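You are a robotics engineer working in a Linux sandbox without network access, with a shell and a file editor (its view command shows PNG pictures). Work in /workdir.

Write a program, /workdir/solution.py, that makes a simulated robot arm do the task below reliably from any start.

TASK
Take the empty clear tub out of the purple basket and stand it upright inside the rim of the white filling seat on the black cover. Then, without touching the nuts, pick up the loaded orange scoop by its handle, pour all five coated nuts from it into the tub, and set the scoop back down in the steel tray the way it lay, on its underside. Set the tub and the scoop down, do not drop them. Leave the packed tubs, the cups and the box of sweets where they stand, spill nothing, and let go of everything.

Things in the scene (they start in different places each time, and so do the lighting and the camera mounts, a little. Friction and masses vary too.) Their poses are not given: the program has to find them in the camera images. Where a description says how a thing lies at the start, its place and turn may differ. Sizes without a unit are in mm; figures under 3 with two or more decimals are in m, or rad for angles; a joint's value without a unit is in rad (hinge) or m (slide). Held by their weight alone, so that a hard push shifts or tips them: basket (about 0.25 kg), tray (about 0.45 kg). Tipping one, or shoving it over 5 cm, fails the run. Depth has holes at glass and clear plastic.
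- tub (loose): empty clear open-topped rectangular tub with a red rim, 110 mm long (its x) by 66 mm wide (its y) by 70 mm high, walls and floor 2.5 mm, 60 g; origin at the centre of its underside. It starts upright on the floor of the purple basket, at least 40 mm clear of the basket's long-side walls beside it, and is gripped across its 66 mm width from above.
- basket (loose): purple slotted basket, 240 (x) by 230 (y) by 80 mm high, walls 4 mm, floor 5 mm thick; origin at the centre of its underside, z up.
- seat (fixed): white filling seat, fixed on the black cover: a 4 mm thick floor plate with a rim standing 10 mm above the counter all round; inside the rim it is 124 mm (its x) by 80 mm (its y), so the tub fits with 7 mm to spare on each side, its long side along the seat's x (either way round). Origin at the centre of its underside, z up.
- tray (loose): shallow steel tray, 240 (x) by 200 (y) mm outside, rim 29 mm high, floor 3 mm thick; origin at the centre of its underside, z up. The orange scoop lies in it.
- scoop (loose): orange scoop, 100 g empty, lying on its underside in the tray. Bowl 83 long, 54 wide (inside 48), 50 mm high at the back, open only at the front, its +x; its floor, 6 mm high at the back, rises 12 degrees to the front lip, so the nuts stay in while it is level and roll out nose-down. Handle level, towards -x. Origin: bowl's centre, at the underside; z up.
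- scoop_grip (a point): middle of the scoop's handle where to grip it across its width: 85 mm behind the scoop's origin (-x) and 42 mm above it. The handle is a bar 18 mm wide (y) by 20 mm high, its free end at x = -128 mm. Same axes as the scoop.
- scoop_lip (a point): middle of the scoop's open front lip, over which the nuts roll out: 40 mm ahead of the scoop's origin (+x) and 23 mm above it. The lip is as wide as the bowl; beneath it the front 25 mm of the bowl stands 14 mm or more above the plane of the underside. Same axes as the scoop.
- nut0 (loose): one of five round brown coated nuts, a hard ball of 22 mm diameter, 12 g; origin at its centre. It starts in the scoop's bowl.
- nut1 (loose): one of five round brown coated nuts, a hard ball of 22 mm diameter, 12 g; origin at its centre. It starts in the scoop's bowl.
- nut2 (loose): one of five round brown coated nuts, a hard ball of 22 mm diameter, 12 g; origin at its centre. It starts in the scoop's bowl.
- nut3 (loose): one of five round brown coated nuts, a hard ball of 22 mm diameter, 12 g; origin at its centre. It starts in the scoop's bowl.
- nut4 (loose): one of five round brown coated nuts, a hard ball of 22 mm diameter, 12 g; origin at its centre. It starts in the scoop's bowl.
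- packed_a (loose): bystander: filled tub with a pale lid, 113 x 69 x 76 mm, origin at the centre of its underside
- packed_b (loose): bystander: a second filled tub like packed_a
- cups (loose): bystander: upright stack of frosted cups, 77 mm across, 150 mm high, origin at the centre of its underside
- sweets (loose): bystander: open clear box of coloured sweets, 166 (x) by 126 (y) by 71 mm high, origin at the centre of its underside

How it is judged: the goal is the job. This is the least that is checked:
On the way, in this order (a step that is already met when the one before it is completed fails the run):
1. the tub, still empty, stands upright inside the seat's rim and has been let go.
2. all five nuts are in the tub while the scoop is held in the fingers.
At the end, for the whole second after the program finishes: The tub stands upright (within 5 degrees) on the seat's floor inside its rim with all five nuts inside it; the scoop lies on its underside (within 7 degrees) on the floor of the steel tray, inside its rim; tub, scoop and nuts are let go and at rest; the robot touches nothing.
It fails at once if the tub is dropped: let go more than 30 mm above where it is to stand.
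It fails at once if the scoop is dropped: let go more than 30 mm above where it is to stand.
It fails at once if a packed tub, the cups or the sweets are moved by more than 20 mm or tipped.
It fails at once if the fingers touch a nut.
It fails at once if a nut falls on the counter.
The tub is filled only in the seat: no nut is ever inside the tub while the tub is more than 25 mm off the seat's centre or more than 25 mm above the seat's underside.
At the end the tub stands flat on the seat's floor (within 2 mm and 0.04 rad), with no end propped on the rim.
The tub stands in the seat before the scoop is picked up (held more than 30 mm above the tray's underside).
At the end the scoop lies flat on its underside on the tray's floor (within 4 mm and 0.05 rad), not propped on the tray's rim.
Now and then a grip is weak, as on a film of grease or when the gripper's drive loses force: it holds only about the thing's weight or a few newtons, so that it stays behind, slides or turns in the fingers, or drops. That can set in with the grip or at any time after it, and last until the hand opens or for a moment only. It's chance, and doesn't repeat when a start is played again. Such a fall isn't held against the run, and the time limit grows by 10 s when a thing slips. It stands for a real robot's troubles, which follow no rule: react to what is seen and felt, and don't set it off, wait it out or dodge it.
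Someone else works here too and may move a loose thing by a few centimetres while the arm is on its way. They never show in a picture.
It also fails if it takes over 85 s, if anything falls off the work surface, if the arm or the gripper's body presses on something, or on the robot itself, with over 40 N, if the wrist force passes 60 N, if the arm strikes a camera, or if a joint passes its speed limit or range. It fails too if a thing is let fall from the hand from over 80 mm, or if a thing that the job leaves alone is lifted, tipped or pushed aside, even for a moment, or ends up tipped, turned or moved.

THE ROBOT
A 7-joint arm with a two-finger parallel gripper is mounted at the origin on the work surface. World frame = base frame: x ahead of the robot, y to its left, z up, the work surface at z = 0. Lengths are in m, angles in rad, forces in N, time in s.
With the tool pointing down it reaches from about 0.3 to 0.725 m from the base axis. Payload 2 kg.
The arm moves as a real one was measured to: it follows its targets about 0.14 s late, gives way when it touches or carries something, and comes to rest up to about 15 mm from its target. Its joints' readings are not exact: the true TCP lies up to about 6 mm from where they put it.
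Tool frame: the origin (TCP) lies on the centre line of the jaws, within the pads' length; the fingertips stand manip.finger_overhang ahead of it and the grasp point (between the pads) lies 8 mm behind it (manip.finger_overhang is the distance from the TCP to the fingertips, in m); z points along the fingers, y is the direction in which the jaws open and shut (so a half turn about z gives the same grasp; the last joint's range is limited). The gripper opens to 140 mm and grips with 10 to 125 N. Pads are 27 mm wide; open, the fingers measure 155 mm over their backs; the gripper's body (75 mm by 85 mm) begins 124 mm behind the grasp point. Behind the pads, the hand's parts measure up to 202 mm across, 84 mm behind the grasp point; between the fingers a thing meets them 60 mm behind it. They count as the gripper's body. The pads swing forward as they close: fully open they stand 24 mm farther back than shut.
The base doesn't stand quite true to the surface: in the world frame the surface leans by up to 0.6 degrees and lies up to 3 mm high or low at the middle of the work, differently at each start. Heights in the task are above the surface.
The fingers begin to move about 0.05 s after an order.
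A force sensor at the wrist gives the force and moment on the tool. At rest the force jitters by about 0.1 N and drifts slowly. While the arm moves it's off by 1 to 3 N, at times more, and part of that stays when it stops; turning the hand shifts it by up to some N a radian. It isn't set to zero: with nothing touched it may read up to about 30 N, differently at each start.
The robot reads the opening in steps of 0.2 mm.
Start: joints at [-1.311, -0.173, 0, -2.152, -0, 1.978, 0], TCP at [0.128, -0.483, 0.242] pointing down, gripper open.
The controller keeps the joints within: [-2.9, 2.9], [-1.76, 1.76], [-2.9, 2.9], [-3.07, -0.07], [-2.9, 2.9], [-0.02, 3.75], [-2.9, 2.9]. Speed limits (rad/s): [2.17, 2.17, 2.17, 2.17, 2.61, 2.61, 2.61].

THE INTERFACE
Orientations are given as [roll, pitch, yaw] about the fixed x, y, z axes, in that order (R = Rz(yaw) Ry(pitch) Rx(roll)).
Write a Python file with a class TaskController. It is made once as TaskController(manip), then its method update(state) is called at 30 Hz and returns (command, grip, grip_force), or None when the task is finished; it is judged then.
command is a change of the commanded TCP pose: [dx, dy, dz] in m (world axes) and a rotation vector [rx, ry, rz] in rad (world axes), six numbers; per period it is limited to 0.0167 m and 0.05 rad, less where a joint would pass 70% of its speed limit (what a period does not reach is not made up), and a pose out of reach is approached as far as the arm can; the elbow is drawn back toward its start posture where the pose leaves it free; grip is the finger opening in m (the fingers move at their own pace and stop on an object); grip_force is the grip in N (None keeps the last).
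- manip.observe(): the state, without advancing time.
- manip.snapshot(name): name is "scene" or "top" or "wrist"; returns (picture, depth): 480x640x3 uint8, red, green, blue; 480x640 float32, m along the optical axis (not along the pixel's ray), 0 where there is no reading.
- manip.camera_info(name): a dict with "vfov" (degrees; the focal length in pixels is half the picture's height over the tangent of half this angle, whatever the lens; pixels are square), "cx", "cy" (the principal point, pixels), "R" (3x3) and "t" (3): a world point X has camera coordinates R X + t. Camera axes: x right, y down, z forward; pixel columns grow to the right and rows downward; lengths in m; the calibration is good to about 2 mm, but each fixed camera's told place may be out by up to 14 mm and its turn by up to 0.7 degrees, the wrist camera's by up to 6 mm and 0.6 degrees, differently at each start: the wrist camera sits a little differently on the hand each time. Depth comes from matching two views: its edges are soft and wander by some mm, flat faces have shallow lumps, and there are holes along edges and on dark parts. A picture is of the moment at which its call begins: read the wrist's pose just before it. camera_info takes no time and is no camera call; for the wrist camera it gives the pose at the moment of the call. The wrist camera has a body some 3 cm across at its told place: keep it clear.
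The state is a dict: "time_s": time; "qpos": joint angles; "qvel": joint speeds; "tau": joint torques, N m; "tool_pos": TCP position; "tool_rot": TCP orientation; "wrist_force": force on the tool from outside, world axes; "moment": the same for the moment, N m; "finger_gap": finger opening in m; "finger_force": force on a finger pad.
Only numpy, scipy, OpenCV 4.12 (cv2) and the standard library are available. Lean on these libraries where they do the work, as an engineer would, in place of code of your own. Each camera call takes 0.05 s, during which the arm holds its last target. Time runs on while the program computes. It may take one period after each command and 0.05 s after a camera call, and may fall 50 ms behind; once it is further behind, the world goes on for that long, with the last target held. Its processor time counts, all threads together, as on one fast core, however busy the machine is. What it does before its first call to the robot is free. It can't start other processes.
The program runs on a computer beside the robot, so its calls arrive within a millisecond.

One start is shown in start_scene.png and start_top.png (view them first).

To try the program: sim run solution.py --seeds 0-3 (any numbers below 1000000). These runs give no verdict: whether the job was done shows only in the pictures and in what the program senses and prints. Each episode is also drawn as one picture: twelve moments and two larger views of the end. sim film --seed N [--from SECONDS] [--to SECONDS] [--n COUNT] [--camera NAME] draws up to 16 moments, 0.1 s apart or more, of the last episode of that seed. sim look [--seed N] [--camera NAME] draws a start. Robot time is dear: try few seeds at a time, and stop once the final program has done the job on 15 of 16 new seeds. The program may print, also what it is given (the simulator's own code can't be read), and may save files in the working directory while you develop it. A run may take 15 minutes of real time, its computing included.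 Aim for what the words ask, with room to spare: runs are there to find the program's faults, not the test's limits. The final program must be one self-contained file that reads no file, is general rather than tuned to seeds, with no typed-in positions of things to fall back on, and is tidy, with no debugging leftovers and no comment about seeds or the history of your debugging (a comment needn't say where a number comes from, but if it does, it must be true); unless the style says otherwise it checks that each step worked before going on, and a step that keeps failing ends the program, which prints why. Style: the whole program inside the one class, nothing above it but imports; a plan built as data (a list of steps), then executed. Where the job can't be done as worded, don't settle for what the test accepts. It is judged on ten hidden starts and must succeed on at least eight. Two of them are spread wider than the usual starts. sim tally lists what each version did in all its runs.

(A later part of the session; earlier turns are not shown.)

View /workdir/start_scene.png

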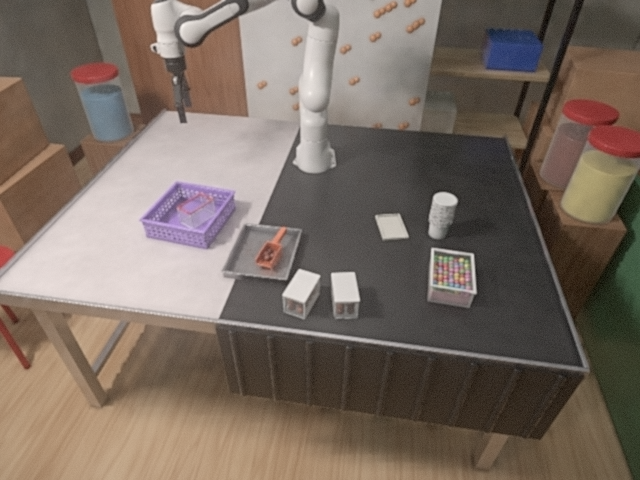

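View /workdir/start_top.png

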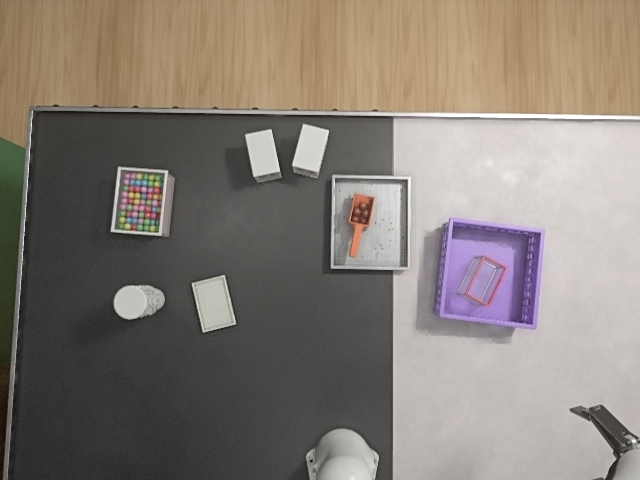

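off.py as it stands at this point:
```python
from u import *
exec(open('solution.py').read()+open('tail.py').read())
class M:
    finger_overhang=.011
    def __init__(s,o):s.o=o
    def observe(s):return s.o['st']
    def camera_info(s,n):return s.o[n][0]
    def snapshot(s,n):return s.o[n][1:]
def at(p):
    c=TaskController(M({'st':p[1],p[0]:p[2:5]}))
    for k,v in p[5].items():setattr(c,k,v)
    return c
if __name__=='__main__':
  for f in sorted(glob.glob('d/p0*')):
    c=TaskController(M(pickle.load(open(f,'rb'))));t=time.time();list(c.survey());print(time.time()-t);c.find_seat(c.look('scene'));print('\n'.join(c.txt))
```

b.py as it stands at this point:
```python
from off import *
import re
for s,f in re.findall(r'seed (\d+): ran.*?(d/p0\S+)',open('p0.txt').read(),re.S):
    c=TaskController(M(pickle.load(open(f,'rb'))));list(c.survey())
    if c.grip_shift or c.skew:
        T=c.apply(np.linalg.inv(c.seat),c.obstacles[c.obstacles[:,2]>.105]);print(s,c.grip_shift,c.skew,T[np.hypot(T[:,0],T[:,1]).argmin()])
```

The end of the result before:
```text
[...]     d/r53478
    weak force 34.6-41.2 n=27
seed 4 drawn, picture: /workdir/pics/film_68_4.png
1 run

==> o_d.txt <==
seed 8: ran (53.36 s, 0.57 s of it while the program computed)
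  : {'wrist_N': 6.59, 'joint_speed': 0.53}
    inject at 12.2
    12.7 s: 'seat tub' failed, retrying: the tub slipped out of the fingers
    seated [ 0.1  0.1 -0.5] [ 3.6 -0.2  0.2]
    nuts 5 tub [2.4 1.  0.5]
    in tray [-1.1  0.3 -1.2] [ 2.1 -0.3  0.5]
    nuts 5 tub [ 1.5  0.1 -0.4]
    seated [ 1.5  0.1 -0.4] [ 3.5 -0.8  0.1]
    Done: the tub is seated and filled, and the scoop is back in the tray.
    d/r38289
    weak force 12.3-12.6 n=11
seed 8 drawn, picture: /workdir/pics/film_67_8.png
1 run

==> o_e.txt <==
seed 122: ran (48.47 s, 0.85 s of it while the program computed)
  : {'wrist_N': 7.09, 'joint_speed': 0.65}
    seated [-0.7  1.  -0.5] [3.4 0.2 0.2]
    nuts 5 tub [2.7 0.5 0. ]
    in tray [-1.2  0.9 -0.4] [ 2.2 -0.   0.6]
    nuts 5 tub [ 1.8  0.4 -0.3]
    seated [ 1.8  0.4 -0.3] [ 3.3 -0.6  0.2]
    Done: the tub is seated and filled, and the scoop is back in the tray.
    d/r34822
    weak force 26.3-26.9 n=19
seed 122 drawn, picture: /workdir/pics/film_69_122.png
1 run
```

```bash
cd /workdir; for f in d/r*.txt; do python3 - $f <<'E'
import sys,re,numpy as np
t=open(sys.argv[1]).read();o=[]
for k,n in (('tub',4),('scoop',7),('tray',9)):
    A=np.array([list(map(float,x.split()))[:2] for x in re.findall(r'fit %s \d+ \[(.*?)\]'%k,t)][:n]);o.append(np.linalg.norm(np.diff(A,axis=0),axis=1).round().astype(int).tolist())
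if max(map(max,o))>20:print(sys.argv[1],o)
E
done
cat > b.py <<'E'
from off import *
rng=np.random.default_rng(1)
for n in ['r34822','r29846']:
  log,pics=load(n);it=[i for i,p in enumerate(pics) if p[5]['held']=='tub'][0];S=[i for i,p in enumerate(pics) if p[5]['held']=='scoop']
  for i,k in [(it-3,'tub'),(it-2,'tub'),(S[0]-3,'scoop'),(S[0]-2,'scoop'),(S[0]-1,'scoop'),(S[0]-3,'tray'),(S[4],'tray')]:
    c=at(pics[i]);v=c.look('wrist');f={'tub':c.find_tub,'scoop':c.find_scoop,'tray':lambda v,x:c.find_tray(v,[x])}[k];T=f(v,getattr(c,k));o=[]
    for a in np.arange(8)*np.pi/4:
        r=f(v,T@c.pose(.05*np.cos(a),.05*np.sin(a),yaw=rng.uniform(-.25,.25)));o.append(None if r is None else round(1e3*np.linalg.norm(r[:3,3]-T[:3,3])))
    print(n,k,o)
E
python3 b.py; awk 'length>100{print FNR": "length}' solution.py; sed -n 1,400p solution.py
```

```text
d/r00271.txt [[18, 1, 1], [21, 3, 3, 0, 1, 0], [19, 1, 1]]
d/r26705.txt [[5, 1, 1], [13, 4, 6, 2, 2, 0], [17, 86, 1]]
d/r56548.txt [[15, 1, 1], [21, 1, 1, 0, 3, 1], [26, 0, 1]]
d/r83515.txt [[23, 1, 1], [27, 4, 4, 2, 3, 1], [26, 1, 2]]
r34822 tub [0, 0, 0, 0, 0, 0, 0, 0]
r34822 tub [0, 0, 0, 0, 0, 0, 0, 0]
r34822 scoop [0, 0, 0, 0, 0, 0, 0, 0]
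r34822 scoop [0, 0, 0, 0, 0, 0, 0, 0]
r34822 scoop [0, 0, 0, 0, 0, 0, 0, 0]
r34822 tray [1, 0, 0, 0, 0, 0, 0, 0]
r34822 tray [0, 1, 0, 0, 1, 1, None, 0]
r29846 tub [0, 0, 0, 0, 0, 0, 0, 0]
r29846 tub [0, 0, 0, 0, 0, 0, 0, 0]
r29846 scoop [0, 0, 0, 0, 0, 0, 0, 0]
r29846 scoop [0, 0, 0, 0, 0, 0, 0, 0]
r29846 scoop [0, 0, 0, 0, 0, 0, 0, 0]
r29846 tray [1, 1, 1, 0, 0, 1, 0, 0]
204: 103
367: 101
403: 102
420: 101
431: 101
437: 101
612: 102
613: 104
642: 103
647: 102
680: 103
742: 108
748: 102
766: 103
773: 107
790: 102
794: 103
812: 102
823: 105
865: 101
from collections import deque, namedtuple
from types import SimpleNamespace

import cv2
import numpy as np
from scipy import ndimage
from scipy.interpolate import interp1d
from scipy.optimize import least_squares
from scipy.spatial import cKDTree
from scipy.spatial.transform import Rotation


class TaskController:
    """Seats the tub, pours the nuts into it from the scoop and puts the scoop back.

    Poses are 4x4 matrices. The "hand" frame is the tool frame turned half about its x axis, so
    that its z is up when the fingers point down; a positive pitch lowers a frame's +x end.
    Steps are generators that yield one command per period and raise Failed if their check fails.
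    """

    class Failed(Exception):
        """A step did not work; the message says why."""

    Step = namedtuple("Step", "name action tries resume_at")

    PERIOD = 1 / 30
    LAG = 0.15
    P_GAIN, D_GAIN = np.repeat([1.2, 0.9], 3), np.repeat([2.2, 1.5], 3)
    ERROR_LIMIT = np.repeat([0.01, 0.04], 3)
    SHOULDER_HEIGHT, UPPER_ARM, FOREARM, FOREARM_CRANK = 0.333, 0.327, 0.393, 0.212
    WRIST_OFFSET, HAND_LENGTH, GRASP_POINT = 0.088, 0.34, 0.008
    KNUCKLES_HALF_SIZE = np.array([0.014, 0.062])       # with the jaws closed on the tub
    FLIP = np.diag([1.0, -1.0, -1.0, 1.0])

    # Shapes as boxes: x, y and z ranges in mm, then a slope about the box's centre in degrees.
    TUB_RIM = np.array([(-55.5, 55.5, 30, 33.5, 65, 70, 0), (-55.5, 55.5, -33.5, -30, 65, 70, 0),
                        (52, 55.5, -33.5, 33.5, 65, 70, 0), (-55.5, -52, -33.5, 33.5, 65, 70, 0)])
    TRAY_RIM = np.array([(-124, 124, 96, 104, 20, 29, 0), (-124, 124, -104, -96, 20, 29, 0),
                         (116, 124, -104, 104, 20, 29, 0), (-124, -116, -104, 104, 20, 29, 0)])
    SCOOP = np.array([(-128, -43, -9, 9, 32, 52, 0), (-43, -40, -27, 27, 0, 50, 0),
                      (-43, 15, 24, 27, 0, 44, 0), (-43, 15, -27, -24, 0, 44, 0),
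                      (15, 40, 24, 27, 14, 40, 0), (15, 40, -27, -24, 14, 40, 0),
                      (-41, 41, -24, 24, 11.5, 14.5, 12)])
    TUB_SIZE = (0.110, 0.066, 0.070)
    SEAT_OUTLINE = np.array([0.132, 0.088])
    SEAT_FLOOR, SEAT_HEIGHT = 0.004, 0.010
    BASKET_FLOOR, TRAY_FLOOR = 0.005, 0.003
    TRAY_HALF_INSIDE = np.array([0.115, 0.095])
    SCOOP_GRIP = np.array([-0.085, 0.0, 0.042])
    SCOOP_LIP = np.array([0.040, 0.0, 0.023])
    SCOOP_KEEL = np.array([(-0.043, 0, 0), (0.015, 0, 0), (0.040, 0, 0.014), (0.040, 0, 0.040)])
    SCOOP_OUTLINE = np.array([(0.040, 0.027, 0), (0.040, -0.027, 0), (-0.043, 0.027, 0),
                              (-0.043, -0.027, 0), (-0.128, 0.02, 0), (-0.128, -0.02, 0)])
    HANDLE_WIDTH = 0.018
    NUTS, NUT_RADIUS = 5, 0.011

    TUB_FORCE, SCOOP_FORCE, HARD_CONTACT = 45.0, 80.0, 16.0
    CARRY_TILT, READY_TILT, POUR_TILT = np.radians([-6, 5, 33])
    SWING_HEIGHT = 0.225                    # a scoop dangling from a hand this high clears the tubs

    # ------------------------------------------------------------------ plan

    def __init__(self, manip):
        self.manip = manip
        self.plan = [
            self.Step("survey", self.survey, 4, "survey"),
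            self.Step("measure seat", self.measure_seat, 3, "measure seat"),
            self.Step("pick tub", self.pick_tub, 5, "pick tub"),
            self.Step("seat tub", self.seat_tub, 4, "pick tub"),
            self.Step("pick scoop", self.pick_scoop, 5, "pick scoop"),
            self.Step("pour", self.pour, 2, "pick scoop"),
            self.Step("return scoop", self.return_scoop, 4, "pick scoop"),
            self.Step("inspect", self.inspect, 2, "inspect"),
        ]
        self.failures = {step.name: 0 for step in self.plan}
        self.tub = self.seat = self.scoop = self.tray = self.scoop_in_tray = None
        self.obstacles = None
        self.camera_shift = np.zeros(3)
        self.held = None                    # "tub" or "scoop" while one is in the fingers
        self.in_hand = None                 # its pose in the hand frame
        self.grip_shift = 0.0               # where along its length the tub is gripped
        self.skew = 0.0                     # turn of the pouring scoop from the seat's axis
        self.poured = False
        self.opening, self.force = 0.14, self.TUB_FORCE

        self.state = manip.observe()
        self.goal = self.coordinates(self.hand())
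        self.sent = self.hand()
        self.trim, self.error = np.zeros(6), np.zeros(6)
        self.past_goals = deque([(self.state["time_s"] - 1, self.goal)], maxlen=12)
        self.force_offset = np.array(self.state["wrist_force"])
        self.forces = deque([self.force_offset[2]], maxlen=6)
        self.commands = self.execute()

    def update(self, state):
        self.state = state
        self.forces.append(state["wrist_force"][2])
        command = next(self.commands, None)
        return None if command is None else (command, self.opening, self.force)

    def execute(self):
        names = [step.name for step in self.plan]
        index = 0
        while index < len(self.plan):
            step = self.plan[index]
            try:
                yield from step.action()
                index += 1
            except self.Failed as why:
                self.failures[step.name] += 1
                if self.failures[step.name] >= step.tries:
                    print(f"Giving up: '{step.name}' failed {step.tries} times: {why}")
                    yield from self.make_safe()
                    return
                print(f"{self.state['time_s']:.1f} s: '{step.name}' failed, retrying: {why}")
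                index = names.index(step.resume_at)
        print("Done: the tub is seated and filled, and the scoop is back in the tray.")

    def make_safe(self):
        """Does not leave the scoop hanging in the fingers when the program gives up."""
        if self.held == "scoop":
            try:
                yield from self.return_scoop()
            except self.Failed as why:
                print(f"The scoop could not be put back: {why}")

    # ------------------------------------------------------------------ steps

    def survey(self):
        """Centres the wrist camera on the open jaws and finds everything roughly from above."""
        yield from self.wait(0.1)
        self.calibrate_wrist_camera()
        view = self.look("top")
        self.tub = self.find_tub_in_basket(view)
        self.scoop = self.find_scoop(view)
        self.require(self.scoop is not None, "no scoop in sight")
        self.tray = self.find_tray(view, [self.scoop @ self.pose(-0.04, y, yaw=yaw) for y in
                                          (-0.03, 0.03) for yaw in np.radians([-30, 0, 30, 90])])
        self.require(self.tray is not None, "no tray around the scoop")
        self.seat = self.find_seat(view)
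        if self.seat is None:
            self.seat = self.find_seat(self.look("scene"))
        self.require(self.seat is not None, "no filling seat in sight")
        points = view.points[ndimage.binary_erosion(view.valid & (view.height > 0.015))]
        beyond_base = np.hypot(points[:, 0], points[:, 1]) > 0.2
        self.obstacles = points[beyond_base & (points[:, 2] < 0.18)]
        self.grip_shift, self.skew = self.free_grip_shift(), self.free_skew()

    def measure_seat(self):
        """Measures the seat from close by; each retry looks from elsewhere, in case of glare."""
        aside = (0.0, -0.06, 0.06)[self.failures["measure seat"]]
        yield from self.travel(self.viewpoint(self.seat @ self.pose(y=aside), 0.15))
        seat = self.find_seat(self.look("wrist"))
        self.require(seat is not None, "the wrist camera does not see the seat")
        self.seat = seat

    def pick_tub(self):
        if self.held == "tub":
            return
        self.opening = 0.14
        yield from self.travel(self.viewpoint(self.tub, 0.18))
        self.tub, view = yield from self.search(self.find_tub, self.tub, "tub")
        self.opening = self.room_for_fingers(view, self.tub_grasp(self.tub))
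        self.tub = yield from self.approach(self.find_tub, self.tub, self.tub_grasp, 0.055)
        yield from self.grip("tub", self.tub, self.TUB_FORCE)
        yield from self.trial_lift(0.02)

    def seat_tub(self):
        target = self.seat @ self.pose(z=self.SEAT_FLOOR)
        yield from self.carry(self.raised(target, 0.04), 0.04, speed=0.34, blend=0.5)
        self.check_hold()
        yield from self.move(self.hand_for(self.raised(target, 0.016)), speed=0.12)
        yield from self.settle(0.0015, patience=2.0)
        if self.check_hold():
            yield from self.move(self.hand_for(self.raised(target, 0.016)), speed=0.12)
        yield from self.lower_to_contact(0.016)
        self.check_hold()
        self.require(self.tub[2, 3] - target[2, 3] < 0.012, "the tub stopped above the seat")
        yield from self.release(self.TUB_SIZE[1] + (0.011 if self.grip_shift else 0.016))
        yield from self.travel(self.viewpoint(self.seat, 0.15))
        self.tub, view = yield from self.search(self.find_tub, self.tub, "tub")
        self.require(self.is_seated(self.tub, view), "the tub does not stand flat in the seat")

    def pick_scoop(self):
        """A scoop still in the fingers is kept, unless it has turned too far there to pour with."""
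        if self.held == "scoop":
            if self.poured or self.can_pour():
                return
            yield from self.return_scoop()
        self.opening = 0.11
        yield from self.travel(self.viewpoint(self.scoop @ self.pose(-0.055), 0.18))
        self.scoop, view = yield from self.search(self.find_scoop, self.scoop, "scoop")
        self.update_tray(view)
        if self.scoop_in_tray is None:
            self.scoop_in_tray = np.linalg.inv(self.tray) @ self.scoop
        self.opening = 0.05
        self.scoop = yield from self.approach(self.find_scoop, self.scoop, self.scoop_grasp, 0.045)
        yield from self.grip("scoop", self.scoop, self.SCOOP_FORCE)
        yield from self.trial_lift(0.012)

    def pour(self):
        if self.poured:
            return
        yield from self.carry(self.pour_pose(self.CARRY_TILT), 0.025, speed=0.22, spin=0.6, blend=0.55)
        self.check_hold()
        tilts = np.linspace(self.READY_TILT, self.POUR_TILT, 8)
        ready, *tipping = (self.hand_for(self.pour_pose(tilt)) for tilt in tilts)
        tipping = [hand for hand in tipping if self.reach_margin(hand) > 0]
        self.require(tipping and self.can_pour(), "the scoop cannot be tipped as it is held")
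        yield from self.move(ready, spin=0.5)
        yield from self.settle(0.002)
        yield from self.move(*tipping, spin=0.25)
        yield from self.wait(0.6)
        rise = max(0.02, self.SWING_HEIGHT - self.goal[2])
        yield from self.move(self.raised(self.pose(*self.goal), rise), speed=0.15)
        self.check_hold()
        past_handle = self.viewpoint(self.seat @ self.pose(0.015, -0.05), self.SWING_HEIGHT)
        yield from self.travel(past_handle, radius=0.15)
        self.check_filling()
        self.poured = True

    def return_scoop(self):
        self.check_hold()
        above = self.viewpoint(self.scoop_place() @ self.pose(-0.08), self.SWING_HEIGHT)
        yield from self.travel(above, radius=0.15, speed=0.3)
        self.update_tray(self.look("wrist"))
        self.check_hold()
        yield from self.lay_scoop_down(self.scoop_place())
        yield from self.release(self.HANDLE_WIDTH + 0.025)
        yield from self.travel(self.viewpoint(self.scoop @ self.pose(-0.055), 0.18))
        self.opening = 0.11
        yield from self.wait(0.4)
        self.scoop, view = yield from self.search(self.find_scoop, self.scoop, "scoop")
        self.update_tray(view)
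        self.require(self.lies_in_tray(self.scoop, view), "the scoop does not lie flat in the tray")

    def inspect(self):
        yield from self.travel(self.viewpoint(self.seat, 0.17))
        view = self.check_filling()
        self.require(self.is_seated(self.tub, view), "the tub no longer stands flat in the seat")

    # ------------------------------------------------------------------ handling

    def require(self, condition, why):
        if not condition:
            raise self.Failed(why)

    def check_filling(self):
        """Requires all the nuts to be seen in the tub below the hand; returns the view."""
        view = self.look("wrist")
        tub = self.find_tub(view, self.tub)
        self.require(tub is not None, "the tub is not where it was put")
        self.tub = tub
        count = self.count_nuts(view)
        self.require(count >= self.NUTS, f"only {count} nuts are seen in the tub")
        return view

    def search(self, find, near, name):
        """Looks for a thing with the wrist camera, backing off for a wider view if need be."""
        for rise in (0.0, 0.06, 0.08):
            if rise and self.goal[2] < 0.33:
                yield from self.move(self.pose(*self.goal) @ self.pose(0.02, 0, rise))
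                yield from self.settle()
            view = self.look("wrist")
            found = find(view, near)
            if found is not None:
                return found, view
        raise self.Failed(f"the wrist camera does not find the {name}")

    def approach(self, find, thing, grasp_of, standoff):
        """Brings the open fingers around a thing, following it if it moves; returns its pose."""
        for _ in range(4):
            self.require(self.tilt(grasp_of(thing)) < 0.9, "it lies too tilted to be gripped")
            above = grasp_of(thing) @ self.pose(z=standoff)
            yield from self.move(above, speed=0.2)
            yield from self.settle(0.004)
            self.require(not self.differ(self.hand(), above, 0.012, 0.1), "it is out of reach")
            before, thing = thing, find(self.look("wrist"), thing)
            self.require(thing is not None, "lost sight of it on the way down")
            if self.differ(grasp_of(before), grasp_of(thing), 0.006, 0.08):
                continue
            blocked = yield from self.move(grasp_of(thing), speed=0.09, stop_force=7.0)
            if not blocked:
                yield from self.settle(0.002)
                last = find(self.look("wrist"), thing)
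                if last is None or not self.differ(grasp_of(last), grasp_of(thing), 0.01, 0.15):
                    return thing
            yield from self.move(grasp_of(thing) @ self.pose(z=standoff), speed=0.2)
        raise self.Failed("could not get the fingers around it")

    def grip(self, name, thing, force):
        """Closes on a thing. The jaws centre and square it, leaving its x, z and pitch as seen."""
        self.opening, self.force = 0.0, force
        yield from self.wait(0.6)
        if abs(self.state["finger_gap"] - self.width(name)) > 0.007:
            yield from self.release(self.width(name) + 0.03)
            raise self.Failed(f"the fingers did not close on the {name}'s width")
        x, _, z, _, pitch, _ = self.coordinates(np.linalg.inv(self.hand()) @ self.at_rest(thing))
        self.held, self.in_hand = name, self.pose(x, 0, z, pitch=pitch)

    def width(self, name):
        return self.TUB_SIZE[1] if name == "tub" else self.HANDLE_WIDTH

    def trial_lift(self, height):
        """Lifts a little and checks that the thing came along, firmly held; puts it back if not."""
        start, name = self.pose(*self.goal), self.held
        yield from self.move(self.raised(start, height), speed=0.06)
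        yield from self.settle(0.003)
        if self.check_hold() or self.state["finger_force"] < 0.3 * self.force:
            yield from self.move(start, speed=0.06, stop_force=5.0)
            yield from self.wait(0.2)
            yield from self.release(self.width(name) + 0.025)
            raise self.Failed(f"the grip on the {name} was weak")

    def check_hold(self):
        """Updates the held thing's pose from the wrist camera; returns whether it has slipped."""
        view = self.look("wrist", level=False)
        seen = self.find_in_hand(view)
        slipped = False
        if seen is not None:
            anchor = self.pose(*self.SCOOP_GRIP) if self.held == "scoop" else self.pose(z=0.07)
            slipped = self.differ(seen @ anchor, self.in_hand @ anchor, 0.005, 0.07)
            self.in_hand = seen
        setattr(self, self.held, view.hand @ self.in_hand)
        if slipped:
            print(f"{self.state['time_s']:.1f} s: the {self.held} has moved in the fingers")
        return slipped

    def watch_grip(self):
        if self.held and self.state["finger_gap"] < self.width(self.held) - 0.012:
            name, self.held = self.held, None
            setattr(self, name, self.hand() @ self.in_hand)
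            self.opening = self.width(name) + 0.02
            raise self.Failed(f"the {name} slipped out of the fingers")

    def lower_to_contact(self, expected):
        """Goes slowly down until the held thing is felt to land, then stops pressing."""
        below = self.raised(self.pose(*self.goal), -expected - 0.012)
        yield from self.move(below, speed=0.025, stop_force=3.0)
        self.goal[2] = max(self.goal[2], self.hand()[2, 3] - 0.002)
        yield from self.wait(0.2, trim=False)

    def release(self, opening):
        """Opens gently, then draws the fingers straight up clear of the thing."""
        self.held = None
        for self.opening in np.linspace(self.state["finger_gap"], opening, 8):
            yield from self.wait(self.PERIOD, trim=False)
        yield from self.wait(0.2)
        yield from self.move(self.pose(*self.goal) @ self.pose(z=0.06), speed=0.12)

    def carry(self, target, clearance, **pace):
        """Lifts the held thing above whatever is on the way and carries it to a target pose."""
        start = self.pose(*self.goal) @ self.in_hand
        swept = np.r_[np.linspace(start[:2, 3], target[:2, 3], 30),
                      np.linspace(self.goal[:2], self.hand_for(target)[:2, 3], 30)]
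        height = max(self.highest(swept, 0.075) + clearance, target[2, 3], start[2, 3])
        lifted = self.pose(*start[:2, 3], height, pitch=self.pitch(target), yaw=self.yaw(start))
        route = (lifted, self.raised(target, height - target[2, 3]), target)
        yield from self.move(*map(self.hand_for, route), **pace)

    def lay_scoop_down(self, place):
        """Sets the scoop down; if it hangs nose-down, its nose lands first and it swings level."""
        for _ in range(3):
            droop = max(0.0, self.pitch(self.in_hand) - self.most_lean(place))
            pivot = self.apply(np.linalg.inv(self.in_hand), np.array([0, 0, self.GRASP_POINT]))
            turn = dict(pitch=droop - self.pitch(self.in_hand), yaw=self.yaw(place))
            swing = [self.pose(*self.apply(place @ self.tipped(t, self.SCOOP_LIP[0]), pivot), **turn)
                     for t in np.linspace(droop, 0, 8)]
            hover = self.raised(swing[0], 0.012)
            yield from self.move(self.raised(hover, 0.035), hover, speed=0.18)
            yield from self.settle(0.002)
            if not self.check_hold():
                break
        if droop > 0.03:
            self.opening = self.HANDLE_WIDTH - 0.0006       # light enough for the handle to pivot
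            yield from self.move(*swing, speed=0.06, stop_force=15.0)
        yield from self.lower_to_contact(0.0 if droop > 0.03 else 0.012)
        self.check_hold()
        self.require(self.scoop[2, 3] - place[2, 3] < 0.02, "the scoop stopped above the tray")

    # ------------------------------------------------------------------ where to go

    def viewpoint(self, thing, height):
        """Hand pose from which the wrist camera sees a thing clear of the fingers."""
        return self.pose(*thing[:2, 3], height, yaw=self.yaw(thing)) @ self.pose(0.025, -0.01)

    def hand_for(self, thing):
        return thing @ np.linalg.inv(self.in_hand)

    def tub_grasp(self, tub):
        """A tub that leans on something is taken by its rim, which is all that stands free."""
        depth = 0.032 if self.tilt(tub) < 0.3 else 0.01
        return self.at_rest(tub) @ self.pose(self.grip_shift, 0, self.TUB_SIZE[2] - depth)

    def scoop_grasp(self, scoop):
        """By the tray's rim the handle is taken less deeply, so that the fingertips clear it."""
        fingers = self.apply(scoop, self.SCOOP_GRIP + [(-0.015, 0.033, 0), (-0.015, -0.033, 0)])
        depth = self.GRASP_POINT if self.tray_margin(fingers) > 0.003 else -0.002
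        on_handle = self.pose(*self.SCOOP_GRIP, pitch=self.best_lean())
        return self.at_rest(scoop) @ on_handle @ self.pose(z=-depth)
Traceback (most recent call last):
  File "<stdin>", line 5, in <module>
ValueError: max() iterable argument is empty
Traceback (most recent call last):
  File "/workdir/b.py", line 8, in <module>
    r=f(v,T@c.pose(.05*np.cos(a),.05*np.sin(a),yaw=rng.uniform(-.25,.25)));o.append(None if r is None else round(1e3*np.linalg.norm(r[:3,3]-T[:3,3])))
          ~^~~~~~~~~~~~~~~~~~~~~~~~~~~~~~~~~~~~~~~~~~~~~~~~~~~~~~~~~~~~~~
ValueError: matmul: Input operand 0 does not have enough dimensions (has 0, gufunc core with signature (n?,k),(k,m?)->(n?,m?) requires 1)
```

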